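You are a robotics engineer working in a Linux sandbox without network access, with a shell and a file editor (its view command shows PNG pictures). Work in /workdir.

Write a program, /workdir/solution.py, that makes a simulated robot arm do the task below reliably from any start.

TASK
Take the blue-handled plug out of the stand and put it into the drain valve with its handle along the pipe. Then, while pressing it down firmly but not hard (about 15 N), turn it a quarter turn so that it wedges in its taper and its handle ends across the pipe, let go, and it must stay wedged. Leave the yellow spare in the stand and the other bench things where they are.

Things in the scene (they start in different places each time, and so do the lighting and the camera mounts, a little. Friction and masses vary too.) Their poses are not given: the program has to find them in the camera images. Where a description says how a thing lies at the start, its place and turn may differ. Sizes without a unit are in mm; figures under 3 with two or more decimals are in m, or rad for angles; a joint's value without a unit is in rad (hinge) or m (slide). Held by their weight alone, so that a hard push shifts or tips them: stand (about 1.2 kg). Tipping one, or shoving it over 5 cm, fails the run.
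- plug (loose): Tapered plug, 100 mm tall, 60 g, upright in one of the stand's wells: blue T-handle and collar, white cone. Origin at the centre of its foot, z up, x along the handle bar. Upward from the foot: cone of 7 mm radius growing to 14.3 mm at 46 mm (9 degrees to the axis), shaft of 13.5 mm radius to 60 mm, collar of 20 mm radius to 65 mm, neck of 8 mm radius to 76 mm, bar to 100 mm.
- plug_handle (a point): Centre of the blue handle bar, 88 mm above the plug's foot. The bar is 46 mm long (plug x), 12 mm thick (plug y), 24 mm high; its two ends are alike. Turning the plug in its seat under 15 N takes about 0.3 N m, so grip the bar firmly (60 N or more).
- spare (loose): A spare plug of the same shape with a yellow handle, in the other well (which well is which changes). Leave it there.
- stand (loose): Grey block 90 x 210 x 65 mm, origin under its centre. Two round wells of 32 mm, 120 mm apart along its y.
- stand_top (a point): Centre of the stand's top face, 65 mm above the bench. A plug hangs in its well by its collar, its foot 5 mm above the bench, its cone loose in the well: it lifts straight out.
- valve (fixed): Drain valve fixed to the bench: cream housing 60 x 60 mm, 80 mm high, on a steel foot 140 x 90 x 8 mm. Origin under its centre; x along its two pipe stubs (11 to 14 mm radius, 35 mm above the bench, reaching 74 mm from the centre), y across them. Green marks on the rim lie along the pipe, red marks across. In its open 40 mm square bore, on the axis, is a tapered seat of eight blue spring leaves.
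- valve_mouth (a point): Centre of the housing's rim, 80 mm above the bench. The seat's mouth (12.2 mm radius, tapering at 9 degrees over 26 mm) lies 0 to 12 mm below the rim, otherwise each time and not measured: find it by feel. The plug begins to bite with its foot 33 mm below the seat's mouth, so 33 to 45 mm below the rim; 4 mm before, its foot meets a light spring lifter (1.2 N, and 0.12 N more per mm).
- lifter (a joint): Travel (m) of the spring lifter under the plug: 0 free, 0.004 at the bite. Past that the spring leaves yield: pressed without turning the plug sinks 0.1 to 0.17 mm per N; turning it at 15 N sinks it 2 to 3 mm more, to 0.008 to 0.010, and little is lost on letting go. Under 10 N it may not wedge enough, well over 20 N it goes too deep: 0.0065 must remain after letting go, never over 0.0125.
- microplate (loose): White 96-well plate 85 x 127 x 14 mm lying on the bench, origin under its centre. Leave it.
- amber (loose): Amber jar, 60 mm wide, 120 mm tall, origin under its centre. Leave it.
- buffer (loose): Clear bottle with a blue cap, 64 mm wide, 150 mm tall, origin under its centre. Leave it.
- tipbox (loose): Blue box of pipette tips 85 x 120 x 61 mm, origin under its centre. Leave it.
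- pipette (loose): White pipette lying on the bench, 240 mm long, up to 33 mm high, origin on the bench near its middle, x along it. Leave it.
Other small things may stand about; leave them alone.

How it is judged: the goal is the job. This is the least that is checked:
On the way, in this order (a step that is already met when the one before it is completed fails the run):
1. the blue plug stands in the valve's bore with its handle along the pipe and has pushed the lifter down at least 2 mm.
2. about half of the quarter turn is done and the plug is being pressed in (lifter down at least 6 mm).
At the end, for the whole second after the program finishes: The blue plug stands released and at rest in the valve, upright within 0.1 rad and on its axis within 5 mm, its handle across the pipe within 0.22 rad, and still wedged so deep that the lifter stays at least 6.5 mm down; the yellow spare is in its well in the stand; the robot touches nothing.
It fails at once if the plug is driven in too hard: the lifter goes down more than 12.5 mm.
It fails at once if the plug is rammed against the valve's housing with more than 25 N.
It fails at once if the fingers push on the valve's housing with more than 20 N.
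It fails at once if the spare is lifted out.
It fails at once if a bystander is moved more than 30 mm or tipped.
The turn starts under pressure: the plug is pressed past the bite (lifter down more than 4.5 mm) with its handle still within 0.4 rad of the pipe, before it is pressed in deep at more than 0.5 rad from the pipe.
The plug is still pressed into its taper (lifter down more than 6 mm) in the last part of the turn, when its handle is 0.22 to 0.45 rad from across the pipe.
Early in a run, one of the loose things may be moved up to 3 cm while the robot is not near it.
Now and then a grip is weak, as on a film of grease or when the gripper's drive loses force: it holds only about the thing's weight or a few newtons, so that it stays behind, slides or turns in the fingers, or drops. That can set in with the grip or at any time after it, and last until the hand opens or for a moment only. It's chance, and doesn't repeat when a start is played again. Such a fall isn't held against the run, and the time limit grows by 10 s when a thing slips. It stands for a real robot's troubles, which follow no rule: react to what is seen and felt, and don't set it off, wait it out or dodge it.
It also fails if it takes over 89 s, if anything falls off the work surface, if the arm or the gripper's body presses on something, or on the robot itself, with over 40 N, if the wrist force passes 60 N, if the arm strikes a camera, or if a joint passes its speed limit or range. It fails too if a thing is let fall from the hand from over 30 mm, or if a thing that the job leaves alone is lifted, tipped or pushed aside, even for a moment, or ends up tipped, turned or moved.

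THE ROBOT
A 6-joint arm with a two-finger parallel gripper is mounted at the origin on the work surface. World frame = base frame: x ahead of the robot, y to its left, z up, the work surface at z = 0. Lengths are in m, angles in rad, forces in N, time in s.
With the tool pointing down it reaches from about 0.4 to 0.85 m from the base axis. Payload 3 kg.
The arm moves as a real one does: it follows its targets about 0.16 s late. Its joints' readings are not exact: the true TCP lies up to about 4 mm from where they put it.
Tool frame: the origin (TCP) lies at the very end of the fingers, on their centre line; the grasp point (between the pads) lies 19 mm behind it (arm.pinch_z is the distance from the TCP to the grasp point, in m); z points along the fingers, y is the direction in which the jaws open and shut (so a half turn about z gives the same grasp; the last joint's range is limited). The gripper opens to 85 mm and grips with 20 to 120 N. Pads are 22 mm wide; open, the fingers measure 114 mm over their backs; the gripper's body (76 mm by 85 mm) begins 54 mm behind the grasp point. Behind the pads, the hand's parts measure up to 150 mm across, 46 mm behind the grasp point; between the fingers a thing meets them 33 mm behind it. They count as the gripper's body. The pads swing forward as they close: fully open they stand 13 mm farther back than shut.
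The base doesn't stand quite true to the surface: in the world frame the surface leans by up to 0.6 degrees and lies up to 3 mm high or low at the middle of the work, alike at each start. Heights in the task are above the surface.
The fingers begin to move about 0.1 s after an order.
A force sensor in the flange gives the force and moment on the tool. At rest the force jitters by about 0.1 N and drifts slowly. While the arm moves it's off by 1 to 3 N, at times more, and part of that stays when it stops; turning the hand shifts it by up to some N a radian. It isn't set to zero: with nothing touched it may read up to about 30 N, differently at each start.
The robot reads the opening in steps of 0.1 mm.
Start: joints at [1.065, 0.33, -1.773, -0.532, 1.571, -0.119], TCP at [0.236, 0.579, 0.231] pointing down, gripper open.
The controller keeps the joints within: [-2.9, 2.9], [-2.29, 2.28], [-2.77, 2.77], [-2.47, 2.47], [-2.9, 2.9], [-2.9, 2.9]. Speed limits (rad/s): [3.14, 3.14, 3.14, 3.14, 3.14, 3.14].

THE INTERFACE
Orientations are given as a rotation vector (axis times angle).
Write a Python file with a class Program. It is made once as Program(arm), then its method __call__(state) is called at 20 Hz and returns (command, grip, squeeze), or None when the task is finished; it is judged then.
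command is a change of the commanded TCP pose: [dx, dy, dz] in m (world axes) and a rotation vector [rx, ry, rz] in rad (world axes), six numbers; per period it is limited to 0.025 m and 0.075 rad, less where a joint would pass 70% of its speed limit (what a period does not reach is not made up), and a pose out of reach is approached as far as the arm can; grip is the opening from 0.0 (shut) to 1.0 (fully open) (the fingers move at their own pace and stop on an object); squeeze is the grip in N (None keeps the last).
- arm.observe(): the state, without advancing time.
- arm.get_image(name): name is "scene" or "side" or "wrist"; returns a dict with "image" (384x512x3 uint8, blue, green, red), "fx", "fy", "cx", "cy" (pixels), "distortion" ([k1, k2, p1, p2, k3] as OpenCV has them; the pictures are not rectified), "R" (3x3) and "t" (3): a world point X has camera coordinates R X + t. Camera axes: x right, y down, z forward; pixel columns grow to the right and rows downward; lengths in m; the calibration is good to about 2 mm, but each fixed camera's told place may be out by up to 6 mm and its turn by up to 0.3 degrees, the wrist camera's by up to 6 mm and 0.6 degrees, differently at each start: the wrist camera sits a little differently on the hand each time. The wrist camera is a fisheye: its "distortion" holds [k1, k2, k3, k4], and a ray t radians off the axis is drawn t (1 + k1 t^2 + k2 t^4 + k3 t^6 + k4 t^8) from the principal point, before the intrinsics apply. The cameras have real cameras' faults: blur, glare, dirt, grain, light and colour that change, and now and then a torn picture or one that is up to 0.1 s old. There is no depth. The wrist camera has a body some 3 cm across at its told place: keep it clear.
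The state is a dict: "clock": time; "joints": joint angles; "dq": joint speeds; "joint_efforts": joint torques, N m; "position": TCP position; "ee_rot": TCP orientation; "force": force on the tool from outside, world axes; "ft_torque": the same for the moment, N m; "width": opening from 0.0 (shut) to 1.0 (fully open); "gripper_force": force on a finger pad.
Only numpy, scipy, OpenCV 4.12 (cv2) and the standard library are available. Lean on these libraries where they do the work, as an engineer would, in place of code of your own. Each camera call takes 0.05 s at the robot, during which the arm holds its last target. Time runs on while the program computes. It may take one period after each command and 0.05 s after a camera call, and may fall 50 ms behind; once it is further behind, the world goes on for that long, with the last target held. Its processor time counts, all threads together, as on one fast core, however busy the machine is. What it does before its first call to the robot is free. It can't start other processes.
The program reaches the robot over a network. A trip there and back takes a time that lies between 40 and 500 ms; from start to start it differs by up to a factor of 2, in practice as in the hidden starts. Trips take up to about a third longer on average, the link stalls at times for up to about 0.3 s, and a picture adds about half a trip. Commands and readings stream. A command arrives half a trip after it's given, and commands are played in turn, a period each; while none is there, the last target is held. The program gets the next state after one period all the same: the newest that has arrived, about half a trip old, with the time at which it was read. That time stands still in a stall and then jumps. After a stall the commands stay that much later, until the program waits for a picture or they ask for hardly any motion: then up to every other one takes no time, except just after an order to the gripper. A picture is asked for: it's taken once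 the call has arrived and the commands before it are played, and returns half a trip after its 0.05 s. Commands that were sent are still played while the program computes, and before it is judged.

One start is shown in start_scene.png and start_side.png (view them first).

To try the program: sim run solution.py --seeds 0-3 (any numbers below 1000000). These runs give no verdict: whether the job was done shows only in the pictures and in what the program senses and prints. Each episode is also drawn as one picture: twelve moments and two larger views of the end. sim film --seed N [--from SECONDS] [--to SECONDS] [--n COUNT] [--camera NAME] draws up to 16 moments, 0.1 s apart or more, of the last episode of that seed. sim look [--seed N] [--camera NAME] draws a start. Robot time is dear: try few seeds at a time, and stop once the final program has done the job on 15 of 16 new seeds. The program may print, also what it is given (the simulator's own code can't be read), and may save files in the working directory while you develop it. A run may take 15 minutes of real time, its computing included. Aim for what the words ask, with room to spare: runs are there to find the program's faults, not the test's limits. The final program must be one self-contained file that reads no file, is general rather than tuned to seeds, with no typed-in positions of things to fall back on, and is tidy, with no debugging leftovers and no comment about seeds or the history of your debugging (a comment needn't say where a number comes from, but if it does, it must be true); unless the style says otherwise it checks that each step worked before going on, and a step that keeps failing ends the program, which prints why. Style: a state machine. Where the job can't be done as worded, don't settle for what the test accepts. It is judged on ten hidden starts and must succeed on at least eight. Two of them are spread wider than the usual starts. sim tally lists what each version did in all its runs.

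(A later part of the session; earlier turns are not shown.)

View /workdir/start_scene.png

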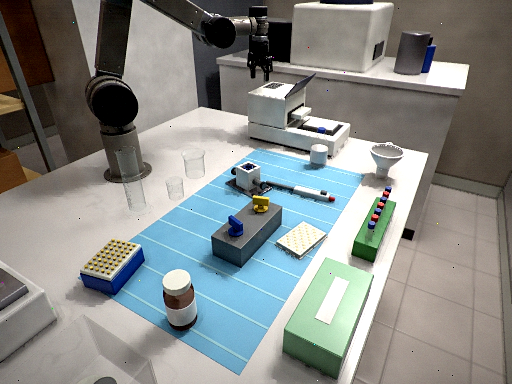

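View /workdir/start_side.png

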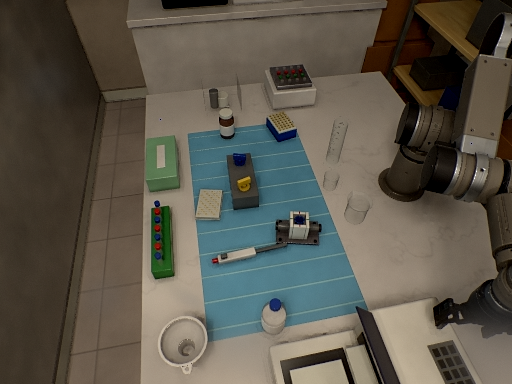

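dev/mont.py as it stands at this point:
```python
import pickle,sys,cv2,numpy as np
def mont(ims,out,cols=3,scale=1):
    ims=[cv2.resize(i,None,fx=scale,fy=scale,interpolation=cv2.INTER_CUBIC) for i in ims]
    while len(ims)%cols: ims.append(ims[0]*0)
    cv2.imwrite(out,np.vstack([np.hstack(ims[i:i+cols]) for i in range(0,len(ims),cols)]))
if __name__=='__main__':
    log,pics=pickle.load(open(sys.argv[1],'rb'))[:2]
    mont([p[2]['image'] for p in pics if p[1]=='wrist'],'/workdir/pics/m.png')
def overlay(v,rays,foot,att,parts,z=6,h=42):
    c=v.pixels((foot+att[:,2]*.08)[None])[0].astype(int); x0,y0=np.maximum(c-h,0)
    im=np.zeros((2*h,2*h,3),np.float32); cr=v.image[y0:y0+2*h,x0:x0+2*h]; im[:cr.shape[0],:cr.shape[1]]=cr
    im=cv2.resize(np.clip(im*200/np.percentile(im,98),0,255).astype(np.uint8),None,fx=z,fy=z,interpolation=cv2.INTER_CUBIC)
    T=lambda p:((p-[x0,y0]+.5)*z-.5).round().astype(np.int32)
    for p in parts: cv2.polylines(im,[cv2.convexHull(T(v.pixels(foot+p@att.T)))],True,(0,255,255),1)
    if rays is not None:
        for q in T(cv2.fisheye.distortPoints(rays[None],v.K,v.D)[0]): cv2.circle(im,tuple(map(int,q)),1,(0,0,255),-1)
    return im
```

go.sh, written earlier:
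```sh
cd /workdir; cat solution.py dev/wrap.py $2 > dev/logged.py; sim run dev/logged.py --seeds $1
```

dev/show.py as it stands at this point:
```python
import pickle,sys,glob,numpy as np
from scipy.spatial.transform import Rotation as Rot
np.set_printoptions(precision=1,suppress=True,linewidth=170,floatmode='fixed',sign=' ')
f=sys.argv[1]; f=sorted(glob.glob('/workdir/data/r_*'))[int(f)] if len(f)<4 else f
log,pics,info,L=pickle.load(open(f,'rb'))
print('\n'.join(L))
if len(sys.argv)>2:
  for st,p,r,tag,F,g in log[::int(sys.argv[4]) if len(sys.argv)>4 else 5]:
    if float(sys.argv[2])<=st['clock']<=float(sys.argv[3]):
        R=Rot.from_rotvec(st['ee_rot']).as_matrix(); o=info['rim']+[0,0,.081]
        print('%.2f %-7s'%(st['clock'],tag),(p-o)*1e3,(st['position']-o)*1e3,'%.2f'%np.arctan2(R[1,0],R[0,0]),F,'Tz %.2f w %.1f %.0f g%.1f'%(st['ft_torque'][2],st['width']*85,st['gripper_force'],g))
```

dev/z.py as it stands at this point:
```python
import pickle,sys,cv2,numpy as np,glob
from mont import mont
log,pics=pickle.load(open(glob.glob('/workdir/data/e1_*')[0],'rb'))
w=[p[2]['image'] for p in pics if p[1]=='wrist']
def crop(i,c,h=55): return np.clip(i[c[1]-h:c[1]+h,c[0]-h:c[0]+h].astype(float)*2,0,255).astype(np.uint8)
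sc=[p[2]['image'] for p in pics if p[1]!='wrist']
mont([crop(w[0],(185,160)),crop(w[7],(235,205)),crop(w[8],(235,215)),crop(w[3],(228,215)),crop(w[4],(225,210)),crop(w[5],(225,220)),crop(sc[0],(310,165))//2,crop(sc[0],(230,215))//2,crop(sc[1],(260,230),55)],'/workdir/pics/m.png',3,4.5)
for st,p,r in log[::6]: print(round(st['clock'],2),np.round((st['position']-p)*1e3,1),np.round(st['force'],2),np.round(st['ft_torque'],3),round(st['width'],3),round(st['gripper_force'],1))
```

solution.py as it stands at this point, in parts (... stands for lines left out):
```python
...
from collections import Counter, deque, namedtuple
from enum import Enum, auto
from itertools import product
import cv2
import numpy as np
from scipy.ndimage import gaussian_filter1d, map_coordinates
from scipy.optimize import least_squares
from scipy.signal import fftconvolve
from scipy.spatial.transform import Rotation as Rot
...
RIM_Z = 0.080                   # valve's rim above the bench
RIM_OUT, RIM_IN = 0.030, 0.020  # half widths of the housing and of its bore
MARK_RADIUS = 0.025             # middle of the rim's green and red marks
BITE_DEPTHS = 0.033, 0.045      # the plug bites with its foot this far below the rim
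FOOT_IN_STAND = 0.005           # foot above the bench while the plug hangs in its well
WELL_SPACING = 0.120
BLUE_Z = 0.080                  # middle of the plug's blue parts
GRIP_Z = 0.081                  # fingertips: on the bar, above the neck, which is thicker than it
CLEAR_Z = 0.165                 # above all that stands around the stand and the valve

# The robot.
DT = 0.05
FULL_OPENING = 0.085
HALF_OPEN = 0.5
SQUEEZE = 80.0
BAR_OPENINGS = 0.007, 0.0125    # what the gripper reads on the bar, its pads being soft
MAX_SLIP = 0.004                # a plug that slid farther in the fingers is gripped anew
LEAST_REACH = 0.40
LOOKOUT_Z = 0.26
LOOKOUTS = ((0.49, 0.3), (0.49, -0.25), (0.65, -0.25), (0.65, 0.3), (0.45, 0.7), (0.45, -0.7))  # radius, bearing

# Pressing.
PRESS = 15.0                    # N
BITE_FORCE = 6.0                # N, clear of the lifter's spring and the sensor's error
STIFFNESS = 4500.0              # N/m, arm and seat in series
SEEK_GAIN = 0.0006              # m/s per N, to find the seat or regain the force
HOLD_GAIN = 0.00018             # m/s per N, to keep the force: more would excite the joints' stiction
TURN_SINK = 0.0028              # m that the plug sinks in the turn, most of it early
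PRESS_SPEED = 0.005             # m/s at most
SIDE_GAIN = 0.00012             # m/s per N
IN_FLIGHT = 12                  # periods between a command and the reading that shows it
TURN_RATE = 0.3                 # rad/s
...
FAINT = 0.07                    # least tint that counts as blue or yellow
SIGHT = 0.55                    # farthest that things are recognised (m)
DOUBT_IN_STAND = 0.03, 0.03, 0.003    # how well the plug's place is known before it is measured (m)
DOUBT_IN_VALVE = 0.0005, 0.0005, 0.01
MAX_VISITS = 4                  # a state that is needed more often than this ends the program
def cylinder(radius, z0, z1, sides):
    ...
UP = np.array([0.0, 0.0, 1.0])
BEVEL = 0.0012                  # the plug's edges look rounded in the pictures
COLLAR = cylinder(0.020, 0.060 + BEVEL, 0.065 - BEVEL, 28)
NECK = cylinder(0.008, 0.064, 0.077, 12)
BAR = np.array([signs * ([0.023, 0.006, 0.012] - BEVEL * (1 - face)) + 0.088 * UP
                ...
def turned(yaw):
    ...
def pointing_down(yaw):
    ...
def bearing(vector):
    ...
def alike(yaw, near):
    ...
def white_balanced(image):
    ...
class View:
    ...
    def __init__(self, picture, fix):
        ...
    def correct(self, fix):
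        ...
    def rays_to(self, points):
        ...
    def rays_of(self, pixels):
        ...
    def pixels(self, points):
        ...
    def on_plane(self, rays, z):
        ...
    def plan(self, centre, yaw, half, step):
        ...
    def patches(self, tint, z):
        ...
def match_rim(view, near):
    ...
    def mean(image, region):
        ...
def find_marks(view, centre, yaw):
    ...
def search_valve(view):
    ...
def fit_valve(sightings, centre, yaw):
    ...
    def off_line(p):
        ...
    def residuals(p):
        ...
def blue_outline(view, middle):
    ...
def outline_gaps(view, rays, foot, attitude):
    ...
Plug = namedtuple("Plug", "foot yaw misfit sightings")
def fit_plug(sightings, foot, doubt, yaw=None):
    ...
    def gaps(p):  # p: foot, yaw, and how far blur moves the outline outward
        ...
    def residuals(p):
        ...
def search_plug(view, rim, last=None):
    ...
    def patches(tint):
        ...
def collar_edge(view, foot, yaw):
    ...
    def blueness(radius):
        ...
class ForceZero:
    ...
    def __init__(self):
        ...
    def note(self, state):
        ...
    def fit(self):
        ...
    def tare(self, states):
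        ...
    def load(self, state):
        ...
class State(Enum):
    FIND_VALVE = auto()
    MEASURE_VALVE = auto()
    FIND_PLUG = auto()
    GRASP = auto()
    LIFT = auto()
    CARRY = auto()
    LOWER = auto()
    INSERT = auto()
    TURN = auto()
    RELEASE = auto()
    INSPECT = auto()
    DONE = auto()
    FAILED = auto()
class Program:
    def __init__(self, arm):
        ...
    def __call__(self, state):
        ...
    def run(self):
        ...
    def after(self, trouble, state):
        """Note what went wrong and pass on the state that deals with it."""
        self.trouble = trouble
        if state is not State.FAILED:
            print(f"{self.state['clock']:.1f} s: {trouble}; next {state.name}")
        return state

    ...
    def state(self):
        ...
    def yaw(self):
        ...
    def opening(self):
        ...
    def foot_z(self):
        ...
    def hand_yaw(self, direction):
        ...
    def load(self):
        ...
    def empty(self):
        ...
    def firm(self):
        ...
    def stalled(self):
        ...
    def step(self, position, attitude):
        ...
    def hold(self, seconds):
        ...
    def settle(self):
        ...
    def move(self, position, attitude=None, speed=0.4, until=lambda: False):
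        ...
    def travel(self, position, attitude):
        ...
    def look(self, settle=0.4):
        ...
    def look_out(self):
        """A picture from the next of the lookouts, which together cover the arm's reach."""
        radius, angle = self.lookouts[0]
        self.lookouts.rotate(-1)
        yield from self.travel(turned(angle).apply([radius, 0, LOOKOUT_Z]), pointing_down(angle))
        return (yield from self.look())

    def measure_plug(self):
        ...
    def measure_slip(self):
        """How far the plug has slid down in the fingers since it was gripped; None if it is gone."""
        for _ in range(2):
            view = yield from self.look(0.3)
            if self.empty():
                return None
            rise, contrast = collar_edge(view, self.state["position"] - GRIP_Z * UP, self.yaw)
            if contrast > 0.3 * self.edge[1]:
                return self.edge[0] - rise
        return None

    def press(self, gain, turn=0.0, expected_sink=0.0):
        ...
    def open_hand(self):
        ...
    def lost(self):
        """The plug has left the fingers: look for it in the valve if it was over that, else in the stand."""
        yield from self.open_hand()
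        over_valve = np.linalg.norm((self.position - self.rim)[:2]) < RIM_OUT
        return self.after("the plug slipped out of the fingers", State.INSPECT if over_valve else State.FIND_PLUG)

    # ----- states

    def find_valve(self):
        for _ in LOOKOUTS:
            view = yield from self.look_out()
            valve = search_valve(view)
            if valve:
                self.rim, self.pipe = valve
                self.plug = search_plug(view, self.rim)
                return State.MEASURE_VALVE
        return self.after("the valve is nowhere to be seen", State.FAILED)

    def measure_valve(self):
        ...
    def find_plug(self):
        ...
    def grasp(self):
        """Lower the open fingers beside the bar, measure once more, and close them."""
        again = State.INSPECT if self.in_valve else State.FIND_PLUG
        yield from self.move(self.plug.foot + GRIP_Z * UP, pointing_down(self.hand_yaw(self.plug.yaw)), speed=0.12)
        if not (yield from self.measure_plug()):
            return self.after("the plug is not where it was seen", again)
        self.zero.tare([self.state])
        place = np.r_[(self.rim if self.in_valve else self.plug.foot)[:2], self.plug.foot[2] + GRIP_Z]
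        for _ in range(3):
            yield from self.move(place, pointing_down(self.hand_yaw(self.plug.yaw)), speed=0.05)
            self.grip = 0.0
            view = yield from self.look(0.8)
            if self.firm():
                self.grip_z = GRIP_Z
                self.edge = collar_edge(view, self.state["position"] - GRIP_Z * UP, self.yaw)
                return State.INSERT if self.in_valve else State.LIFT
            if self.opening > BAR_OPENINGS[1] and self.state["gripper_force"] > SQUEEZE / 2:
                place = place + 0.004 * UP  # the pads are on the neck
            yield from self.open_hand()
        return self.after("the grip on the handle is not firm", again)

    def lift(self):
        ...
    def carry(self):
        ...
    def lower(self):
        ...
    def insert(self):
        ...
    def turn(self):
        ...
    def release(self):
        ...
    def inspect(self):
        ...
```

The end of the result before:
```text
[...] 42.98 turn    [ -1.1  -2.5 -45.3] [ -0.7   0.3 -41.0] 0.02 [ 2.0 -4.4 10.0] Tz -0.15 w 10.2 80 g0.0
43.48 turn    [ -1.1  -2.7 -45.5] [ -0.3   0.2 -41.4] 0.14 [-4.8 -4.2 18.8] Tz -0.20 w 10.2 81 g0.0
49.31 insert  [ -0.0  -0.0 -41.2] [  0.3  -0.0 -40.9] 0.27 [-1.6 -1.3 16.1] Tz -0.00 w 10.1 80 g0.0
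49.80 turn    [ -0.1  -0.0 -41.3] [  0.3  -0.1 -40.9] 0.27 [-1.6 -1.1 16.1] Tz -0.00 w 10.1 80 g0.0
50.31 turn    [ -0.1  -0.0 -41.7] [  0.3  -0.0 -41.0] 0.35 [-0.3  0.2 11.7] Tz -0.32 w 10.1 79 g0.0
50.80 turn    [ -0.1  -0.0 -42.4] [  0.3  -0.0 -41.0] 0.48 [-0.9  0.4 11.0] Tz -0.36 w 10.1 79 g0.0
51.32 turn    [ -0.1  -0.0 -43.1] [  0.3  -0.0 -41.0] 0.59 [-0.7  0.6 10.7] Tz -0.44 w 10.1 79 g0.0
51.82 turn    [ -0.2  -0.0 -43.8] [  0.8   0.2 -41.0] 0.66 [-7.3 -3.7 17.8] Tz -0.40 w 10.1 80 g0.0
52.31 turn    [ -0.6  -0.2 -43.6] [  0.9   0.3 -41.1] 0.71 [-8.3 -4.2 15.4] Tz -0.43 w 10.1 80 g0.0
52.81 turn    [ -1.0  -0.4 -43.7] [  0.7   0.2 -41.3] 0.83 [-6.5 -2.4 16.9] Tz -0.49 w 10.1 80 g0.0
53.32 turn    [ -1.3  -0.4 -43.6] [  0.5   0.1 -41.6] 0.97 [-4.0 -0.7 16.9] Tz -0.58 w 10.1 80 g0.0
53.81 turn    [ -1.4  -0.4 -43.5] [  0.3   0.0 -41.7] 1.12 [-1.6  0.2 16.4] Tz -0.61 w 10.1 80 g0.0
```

```bash
cd /workdir; python3 dev/show.py -1 16.2 19.8 2 | grep -E '^[0-9]'; python3 - <<'E'
s=open('solution.py').read()
def rep(a,b,n=1):
    global s
    assert s.count(a)==n,(a,s.count(a))
    s=s.replace(a,b)
rep('''        """How far the plug has slid down in the fingers since it was gripped; None if it is gone."""''','''        """How far the plug is seen to have slid down in the fingers; None if they are empty."""''')
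rep('''                return self.edge[0] - rise
        return None
''','''                return self.edge[0] - rise
        return 0.0  # it is held but can't be made out; feeling for the seat still shows a large slip
''')
rep("which together cover the arm's reach","which together cover the bench ahead of the arm")
rep("# above all that stands around the stand and the valve","# above the tallest of the loose things")
open('solution.py','w').write(s)
E
```

```text
16.23 grasp   [-106.2 -580.1  -76.8] [-105.7 -579.9  -75.9] 0.11 [ 0.3  0.2  0.0] Tz -0.02 w 42.5 0 g0.5
16.31 grasp   [-106.2 -580.2  -77.0] [-105.8 -579.8  -76.0] 0.11 [ 0.4 -0.0 -0.1] Tz -0.01 w 42.5 0 g0.5
16.43 grasp   [-106.3 -580.3  -77.2] [-105.8 -579.8  -76.0] 0.11 [ 0.4 -0.1 -0.1] Tz -0.00 w 42.5 0 g0.5
16.52 grasp   [-106.3 -580.4  -77.3] [-105.8 -579.8  -76.2] 0.11 [ 0.4  0.1 -0.1] Tz -0.01 w 42.5 0 g0.5
16.62 grasp   [-106.3 -580.4  -77.3] [-105.8 -579.8  -76.4] 0.11 [ 0.4  0.3 -0.1] Tz -0.02 w 42.5 0 g0.0
16.73 grasp   [-106.3 -580.4  -77.3] [-105.8 -579.8  -76.5] 0.11 [ 0.6  0.0  0.1] Tz -0.04 w 42.5 0 g0.0
16.82 grasp   [-106.3 -580.4  -77.3] [-105.8 -579.8  -76.7] 0.11 [ 0.4  0.2  0.2] Tz -0.02 w 41.1 0 g0.0
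16.93 grasp   [-106.3 -580.4  -77.3] [-105.8 -579.8  -76.7] 0.11 [ 0.5  0.1  0.2] Tz -0.01 w 26.7 0 g0.0
17.02 grasp   [-106.3 -580.4  -77.3] [-105.8 -579.8  -76.7] 0.11 [ 0.4 -0.1  0.8] Tz -0.01 w 11.8 1 g0.0
17.12 grasp   [-106.3 -580.4  -77.3] [-105.7 -579.9  -76.5] 0.11 [ 0.5  0.4  3.3] Tz -0.04 w 10.1 79 g0.0
17.23 grasp   [-106.3 -580.4  -77.3] [-105.7 -579.9  -76.5] 0.11 [ 1.0 -0.7  1.9] Tz -0.01 w 10.1 79 g0.0
17.33 grasp   [-106.3 -580.4  -77.3] [-105.7 -579.9  -76.5] 0.11 [ 0.1 -0.1 -1.1] Tz 0.00 w 11.8 7 g0.0
17.66 grasp   [-106.3 -580.4  -77.3] [-105.7 -579.9  -76.5] 0.11 [ 0.3  0.1 -0.4] Tz -0.03 w 11.8 3 g0.5
17.77 grasp   [-106.3 -580.4  -77.3] [-105.7 -579.9  -76.5] 0.11 [ 0.4  0.0 -0.3] Tz -0.01 w 11.8 3 g0.5
17.87 grasp   [-106.3 -580.4  -77.3] [-105.7 -579.9  -76.5] 0.11 [ 0.3 -0.1 -0.3] Tz -0.02 w 11.8 3 g0.5
17.97 grasp   [-106.3 -580.4  -77.3] [-105.8 -580.1  -76.5] 0.11 [ 0.3  0.2  0.1] Tz -0.02 w 22.6 0 g0.5
18.06 grasp   [-106.3 -580.4  -77.3] [-105.9 -580.1  -76.5] 0.11 [ 0.3  0.3 -0.2] Tz -0.01 w 36.3 0 g0.5
18.17 grasp   [-106.3 -580.4  -77.3] [-105.9 -580.1  -76.6] 0.11 [ 0.4  0.3 -0.1] Tz -0.03 w 42.5 0 g0.5
18.26 grasp   [-106.3 -580.4  -77.3] [-105.9 -580.1  -76.6] 0.11 [ 0.2  0.1  0.0] Tz -0.01 w 42.5 0 g0.5
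18.36 grasp   [-106.3 -580.4  -77.3] [-105.8 -580.1  -76.5] 0.11 [ 0.2  0.1 -0.2] Tz 0.00 w 42.5 0 g0.5
18.47 grasp   [-106.3 -580.4  -77.3] [-105.8 -580.1  -76.5] 0.11 [ 0.2  0.2 -0.1] Tz -0.02 w 42.5 0 g0.5
18.56 grasp   [-106.3 -580.4  -77.3] [-105.8 -580.1  -76.5] 0.11 [ 0.2  0.1 -0.3] Tz -0.01 w 42.5 0 g0.0
18.66 grasp   [-106.3 -580.4  -77.3] [-105.8 -580.1  -76.5] 0.11 [ 0.3  0.3 -0.2] Tz -0.01 w 42.5 0 g0.0
18.75 grasp   [-106.3 -580.4  -77.3] [-105.8 -580.1  -76.5] 0.11 [ 0.0  0.3 -0.2] Tz -0.00 w 41.9 0 g0.0
18.86 grasp   [-106.3 -580.4  -77.3] [-105.8 -580.1  -76.5] 0.11 [ 0.3  0.1 -0.2] Tz -0.02 w 26.7 0 g0.0
18.97 grasp   [-106.3 -580.4  -77.3] [-105.8 -580.2  -76.4] 0.11 [-3.1  3.3 15.9] Tz -0.01 w 10.9 41 g0.0
19.06 grasp   [-106.3 -580.4  -77.3] [-105.7 -580.2  -76.4] 0.11 [-1.4  1.8 21.3] Tz -0.01 w 10.1 81 g0.0
19.16 grasp   [-106.3 -580.4  -77.3] [-105.7 -580.2  -76.4] 0.11 [-1.4  1.8 21.3] Tz -0.02 w 10.1 81 g0.0
19.26 grasp   [-106.3 -580.4  -77.3] [-105.7 -580.2  -76.4] 0.11 [-1.4  1.6 21.4] Tz -0.02 w 10.1 81 g0.0
19.60 lift    [-106.3 -580.4  -76.7] [-105.7 -580.2  -76.4] 0.11 [-1.4  1.8 21.2] Tz -0.01 w 10.1 81 g0.0
19.70 lift    [-106.3 -580.4  -72.6] [-105.7 -580.2  -76.4] 0.11 [-1.4  1.8 21.2] Tz -0.04 w 10.1 81 g0.0
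19.80 lift    [-106.3 -580.4  -66.0] [-105.7 -580.2  -76.4] 0.11 [-1.4  2.0 21.2] Tz -0.01 w 10.1 81 g0.0
```

```bash
cd /workdir; python3 - <<'E'
s=open('solution.py').read()
def rep(a,b,n=1):
    global s
    assert s.count(a)==n,(a,s.count(a))
    s=s.replace(a,b)
rep('''            print(f"{self.state['clock']:.1f} s: {trouble}; next {state.name}")
        return state
''','''            self.say(f"{trouble}; next {state.name}")
        return state

    def say(self, text):
        print(f"{self.state['clock']:.1f} s: {text}")
''')
rep('''            if self.opening > BAR_OPENINGS[1] and''','''            self.say(f"poor grip: {self.state['gripper_force']:.0f} N at {1000 * self.opening:.1f} mm")
            if self.opening > BAR_OPENINGS[1] and''')
open('solution.py','w').write(s)
E
sim run solution.py --seeds 100-107
```

```text
seed 100: ran (52.4 s)
  peaks (forces smoothed over 0.04 s; joint_speed as a share of its limit): {'wrist_N': 24.82, 'joint_speed': 0.6}
  printed:
    32.6 s: the grip is too poor for turning; next RELEASE
    Done: turned under 15.0 N; the plug is seen 1.7 mm past the bite, its handle 0.02 rad from across the pipe.
seed 101: ran (42.63 s, 0.14 s of it while the program computed)
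  peaks (forces smoothed over 0.04 s; joint_speed as a share of its limit): {'wrist_N': 22.29, 'joint_speed': 0.51}
  printed:
    Done: turned under 15.0 N; the plug is seen 4.4 mm past the bite, its handle 0.02 rad from across the pipe.
seed 102: ran (50.77 s, 0.05 s of it while the program computed)
  peaks (forces smoothed over 0.04 s; joint_speed as a share of its limit): {'wrist_N': 15.17, 'joint_speed': 0.49}
  printed:
    19.7 s: the grip is weak, so the plug was put back; next FIND_PLUG
    Done: turned under 14.5 N; the plug is seen 4.0 mm past the bite, its handle 0.01 rad from across the pipe.
seed 103: ran (50.65 s)
  peaks (forces smoothed over 0.04 s; joint_speed as a share of its limit): {'wrist_N': 16.15, 'joint_speed': 0.49}
  printed:
    Done: turned under 14.7 N; the plug is seen 4.6 mm past the bite, its handle 0.00 rad from across the pipe.
seed 104: ran (44.5 s, 0.07 s of it while the program computed)
  peaks (forces smoothed over 0.04 s; joint_speed as a share of its limit): {'wrist_N': 20.47, 'joint_speed': 0.62}
  printed:
    Done: turned under 14.7 N; the plug is seen 4.3 mm past the bite, its handle 0.02 rad from across the pipe.
seed 105: ran (40.57 s, 0.12 s of it while the program computed)
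  peaks (forces smoothed over 0.04 s; joint_speed as a share of its limit): {'wrist_N': 15.47, 'joint_speed': 0.5}
  printed:
    Done: turned under 14.6 N; the plug is seen 5.7 mm past the bite, its handle 0.00 rad from across the pipe.
seed 106: ran (41.36 s, 0.06 s of it while the program computed)
  peaks (forces smoothed over 0.04 s; joint_speed as a share of its limit): {'wrist_N': 15.22, 'joint_speed': 0.48}
  printed:
    Done: turned under 14.5 N; the plug is seen 4.1 mm past the bite, its handle 0.01 rad from across the pipe.
seed 107: ran (41.76 s, 0.23 s of it while the program computed)
  peaks (forces smoothed over 0.04 s; joint_speed as a share of its limit): {'wrist_N': 15.5, 'joint_speed': 0.53}
  printed:
    Done: turned under 15.0 N; the plug is seen 4.9 mm past the bite, its handle 0.01 rad from across the pipe.
seed 100 drawn, picture: /workdir/pics/film_41_100.png
seed 101 drawn, picture: /workdir/pics/film_41_101.png
seed 102 drawn, picture: /workdir/pics/film_41_102.png
seed 103 drawn, picture: /workdir/pics/film_41_103.png
seed 104 drawn, picture: /workdir/pics/film_41_104.png
seed 105 drawn, picture: /workdir/pics/film_41_105.png
seed 106 drawn, picture: /workdir/pics/film_41_106.png
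seed 107 drawn, picture: /workdir/pics/film_41_107.png
8 run
```

View /workdir/pics/film_41_100.png

View /workdir/pics/film_41_103.png

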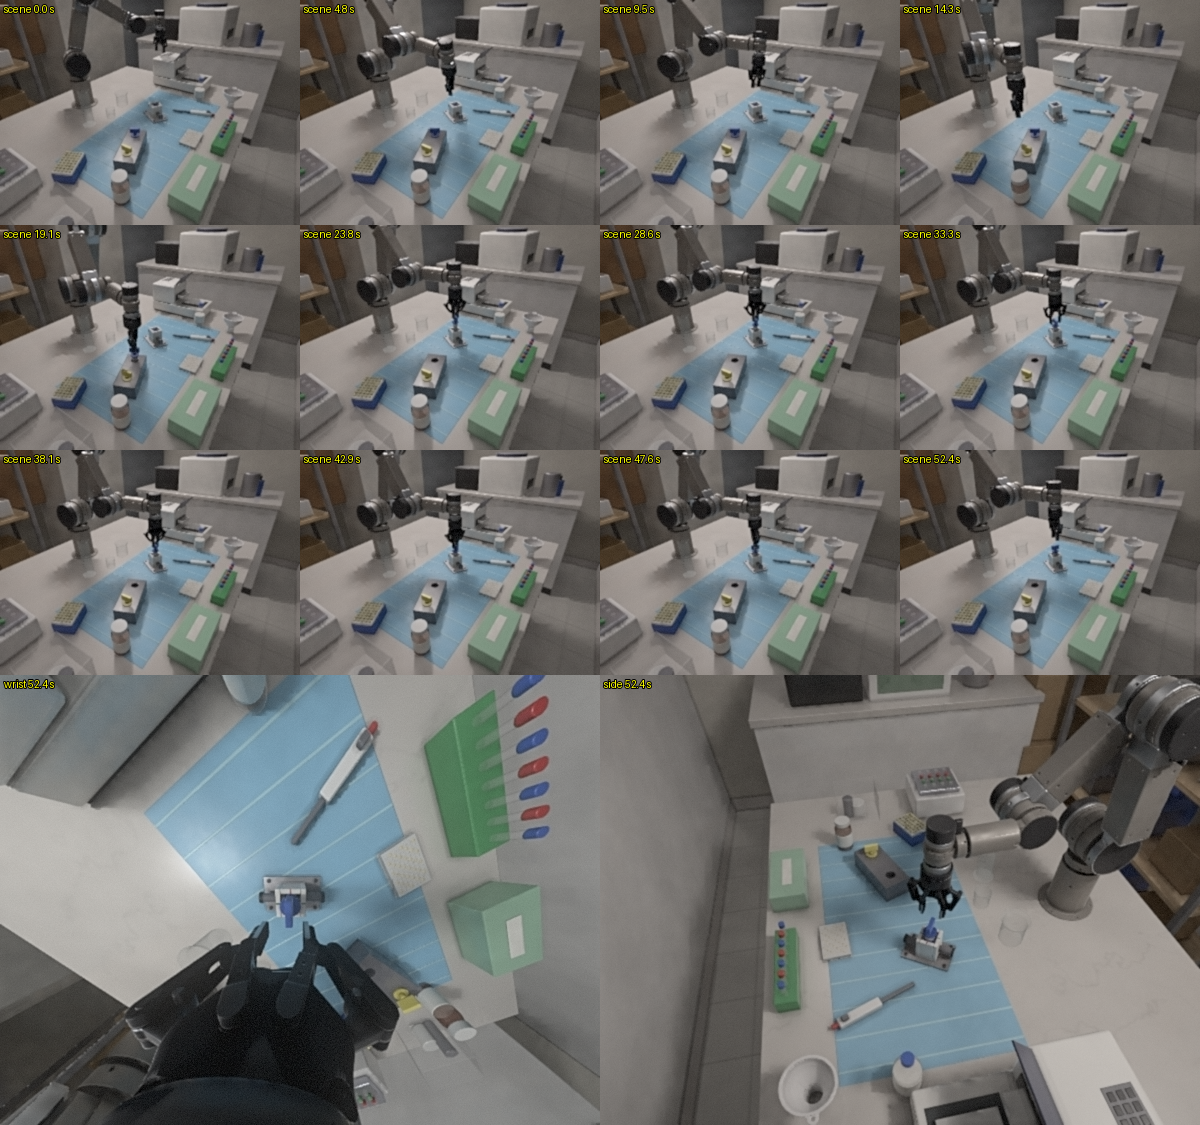

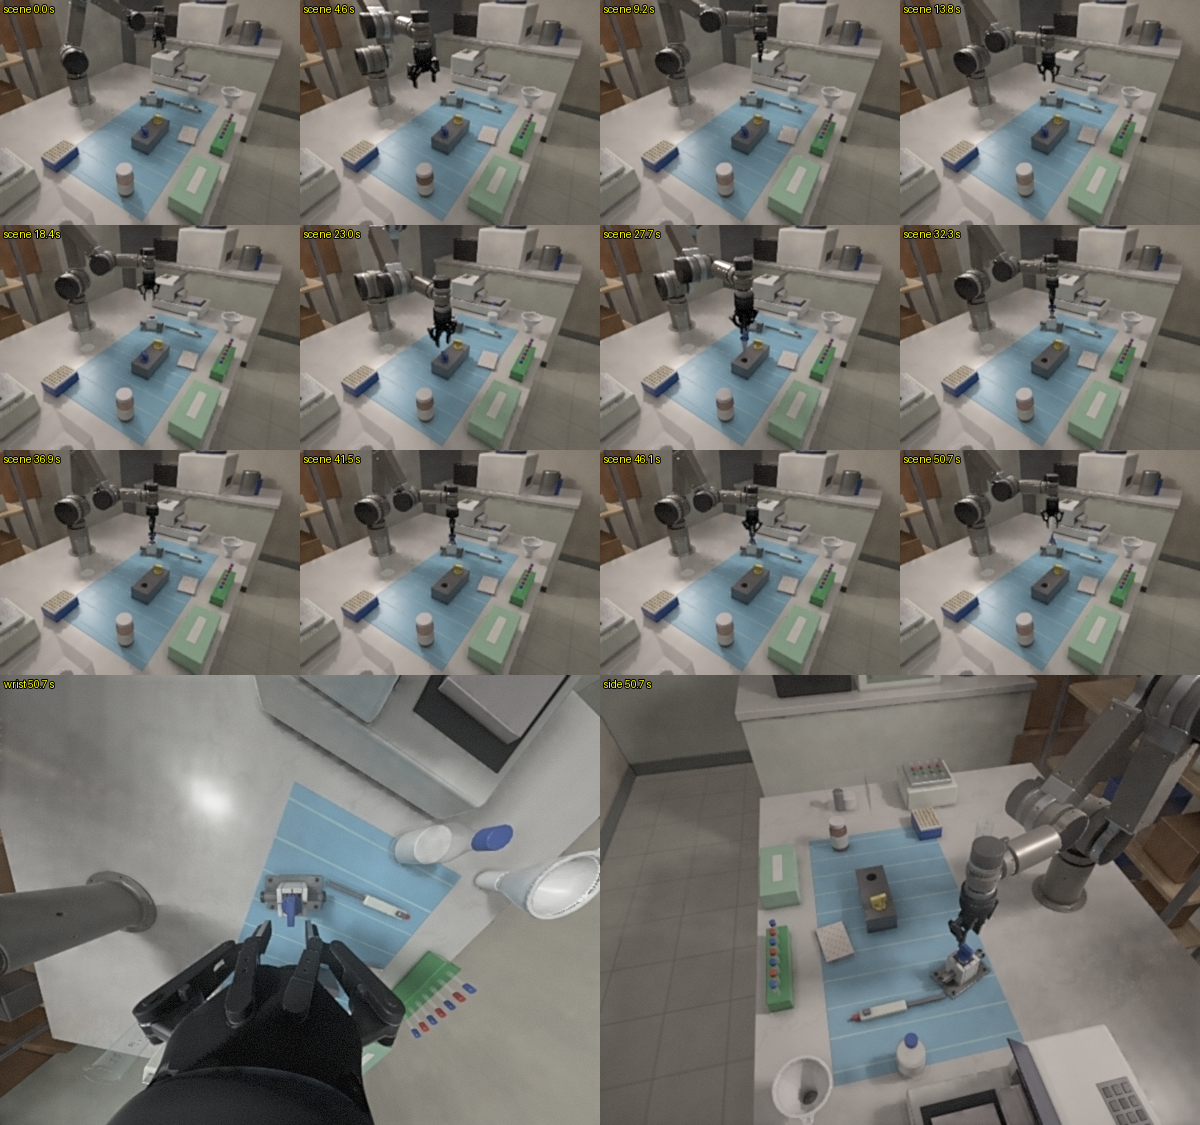

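```bash
cd /workdir; cp solution.py dev/v2.py; python3 - <<'E'
s=open('solution.py').read()
def rep(a,b,n=1):
    global s
    assert s.count(a)==n,(a,s.count(a))
    s=s.replace(a,b)
rep('''            self.grip = 0.0
            view = yield from self.look(0.8)
''','''            self.grip = NEARLY_ON_BAR  # closing in one go, the pads' swing would shove the plug down
            yield from self.hold(0.4)
            self.grip = 0.0
            view = yield from self.look(0.6)
''')
rep("SQUEEZE = 80.0\n","NEARLY_ON_BAR = 0.17\nSQUEEZE = 80.0\n")
open('solution.py','w').write(s)
E
bash dev/go.sh 103 dev/f1.py; cat > dev/t11.py <<'E'
import pickle,glob,sys
sys.path.insert(0,'/workdir')
from solution import *
from mont import *
np.set_printoptions(precision=3,suppress=True,linewidth=170,legacy='1.25')
F=sorted(glob.glob('/workdir/data/r_*'))
for f in F:
    log=pickle.load(open(f,'rb'))[0]; o=[]
    for a,b in zip(log,log[1:]):
        if a[3]=='grasp' and b[3]!='grasp': o.append(round(a[4][2]))
    print(o,end=' ')
log,pics,I,L=pickle.load(open(F[-1],'rb')); print(I)
P=[p for p in pics if p[0]=='find_valve']
for p in P:
    v=View(p[2],np.zeros(6)); print([(q,round(a,4),match_rim(v,q)[0]) for q,a in v.patches(v.blue,RIM_Z)], v.pixels(I['rim'][None]))
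mont([p[2]['image'] for p in P],'/workdir/pics/m.png',2,1.5)
E
cd dev; python3 t11.py
```

View /workdir/pics/m.png

```text
seed 103: stopped at 89.00 s: out of time (89.0 s, 0.16 s of it while the program computed)
  peaks (forces smoothed over 0.04 s; joint_speed as a share of its limit): {'wrist_N': 28.71, 'joint_speed': 0.5}
  printed:
    39.8 s: the grip is too poor for turning; next RELEASE
    49.5 s: the grip gave way in the turn; next RELEASE
    52.0 s: the handle is not yet across the pipe; next GRASP
    75.1 s: the pressing force doesn't settle; next RELEASE
    77.5 s: the handle is not yet across the pipe; next GRASP
    /workdir/data/r_92216906.pkl find_valve@0.4 measure_valve@10.1 find_plug@18.1 grasp@23.0 lift@26.0 carry@27.2 lower@29.5 insert@32.2 release@39.8 inspect@40.3 grasp@42.2 insert@45.5 turn@46.2 release@49.5 inspect@50.1 grasp@52.0 insert@55.1 release@75.1 inspect@75.6 grasp@77.5 insert@80.6
    turn Fz 4.4..25.8 mean 14.8 side max 10.0 | bite depth 42.4, past bite: start 0.7 end 2.5 seen 3.0 | xy 0.2 yaw err -0.900 | rim [0.4056 0.2132 0.0824]
    /workdir/data/r_92216950.pkl find_valve@0.4 measure_valve@10.1 find_plug@18.1 grasp@23.0 lift@26.0 carry@27.2 lower@29.5 insert@32.2 release@39.8 inspect@40.3 grasp@42.2 insert@45.5 turn@46.2 release@49.5 inspect@50.1 grasp@52.0 insert@55.1 release@75.1 inspect@75.6 grasp@77.5 insert@80.6
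    turn Fz 4.4..25.8 mean 14.8 side max 10.0 | bite depth 42.4, past bite: start 0.7 end 2.5 seen 3.0 | xy 0.2 yaw err -0.900 | rim [0.4056 0.2132 0.0824]
seed 103 drawn, picture: /workdir/pics/film_42_103.png
1 run
[4] [3] [2] [4] [4] [3] [3] [18] [3] [3] [5] [3] [4] [1] [5] [19, 19] [3] [19, 8, 17] [3, 3, -1] [3, 8, 17] [3, 9] [21, 8, 16] [3, 3, 22, 22] [3, 3, 22, 22] {'rim': array([0.406, 0.213, 0.082]), 'pipe': 0.43172679609268916, 'fix': array([-0.002,  0.002, -0.006,  0.001,  0.004,  0.   ]), 'foot': array([0.406, 0.213, 0.037]), 'handle': 1.1023009934700705, 'bite_z': 0.04000909142010732, 'across': 2.002523122887586, 'grip_z': 0.081}
[(array([ 0.892, -0.007,  0.08 ]), 0.0002, 0.0), (array([0.599, 0.477, 0.08 ]), 0.0011, 0.037199564), (array([ 0.586, -0.145,  0.08 ]), 0.0018, 0.057910632), (array([0.404, 0.208, 0.08 ]), 0.0008, 0.06794731)] [[192.211 198.535]]
[(array([0.889, 0.075, 0.08 ]), 0.0003, 0.038168397), (array([ 0.581, -0.143,  0.08 ]), 0.0014, 0.02082224), (array([ 0.383, -0.344,  0.08 ]), 0.0026, 0.009645598), (array([0.397, 0.21 , 0.08 ]), 0.0005, 0.043584324), (array([0.367, 0.042, 0.08 ]), 0.0001, 0.038517218)] [[106.277 244.069]]
[(array([0.883, 0.009, 0.08 ]), 0.0003, 0.028734108), (array([0.883, 0.077, 0.08 ]), 0.0002, 0.035742275), (array([0.882, 0.143, 0.08 ]), 0.0002, 0.019029811), (array([ 0.58 , -0.143,  0.08 ]), 0.0014, 0.018879863), (array([ 0.418, -0.367,  0.08 ]), 0.0027, 0.031957563), (array([ 0.464, -0.254,  0.08 ]), 0.0002, 0.0)] [[126.881 296.478]]
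[(array([0.888, 0.19 , 0.08 ]), 0.0003, 0.019186672), (array([0.888, 0.123, 0.08 ]), 0.0003, 0.025271902), (array([0.89 , 0.056, 0.08 ]), 0.0002, 0.0015412666), (array([ 0.889, -0.011,  0.08 ]), 0.0003, 0.027752394), (array([0.561, 0.465, 0.08 ]), 0.0011, 0.032837152), (array([ 0.584, -0.147,  0.08 ]), 0.0019, 0.06645958), (array([0.404, 0.207, 0.08 ]), 0.0006, 0.020798407)] [[202.136 274.107]]
[(array([0.411, 0.752, 0.08 ]), 0.0121, 0.0), (array([0.623, 0.426, 0.08 ]), 0.0003, 0.0), (array([0.404, 0.212, 0.08 ]), 0.0008, 0.14969668)] [[303.476 177.366]]
```

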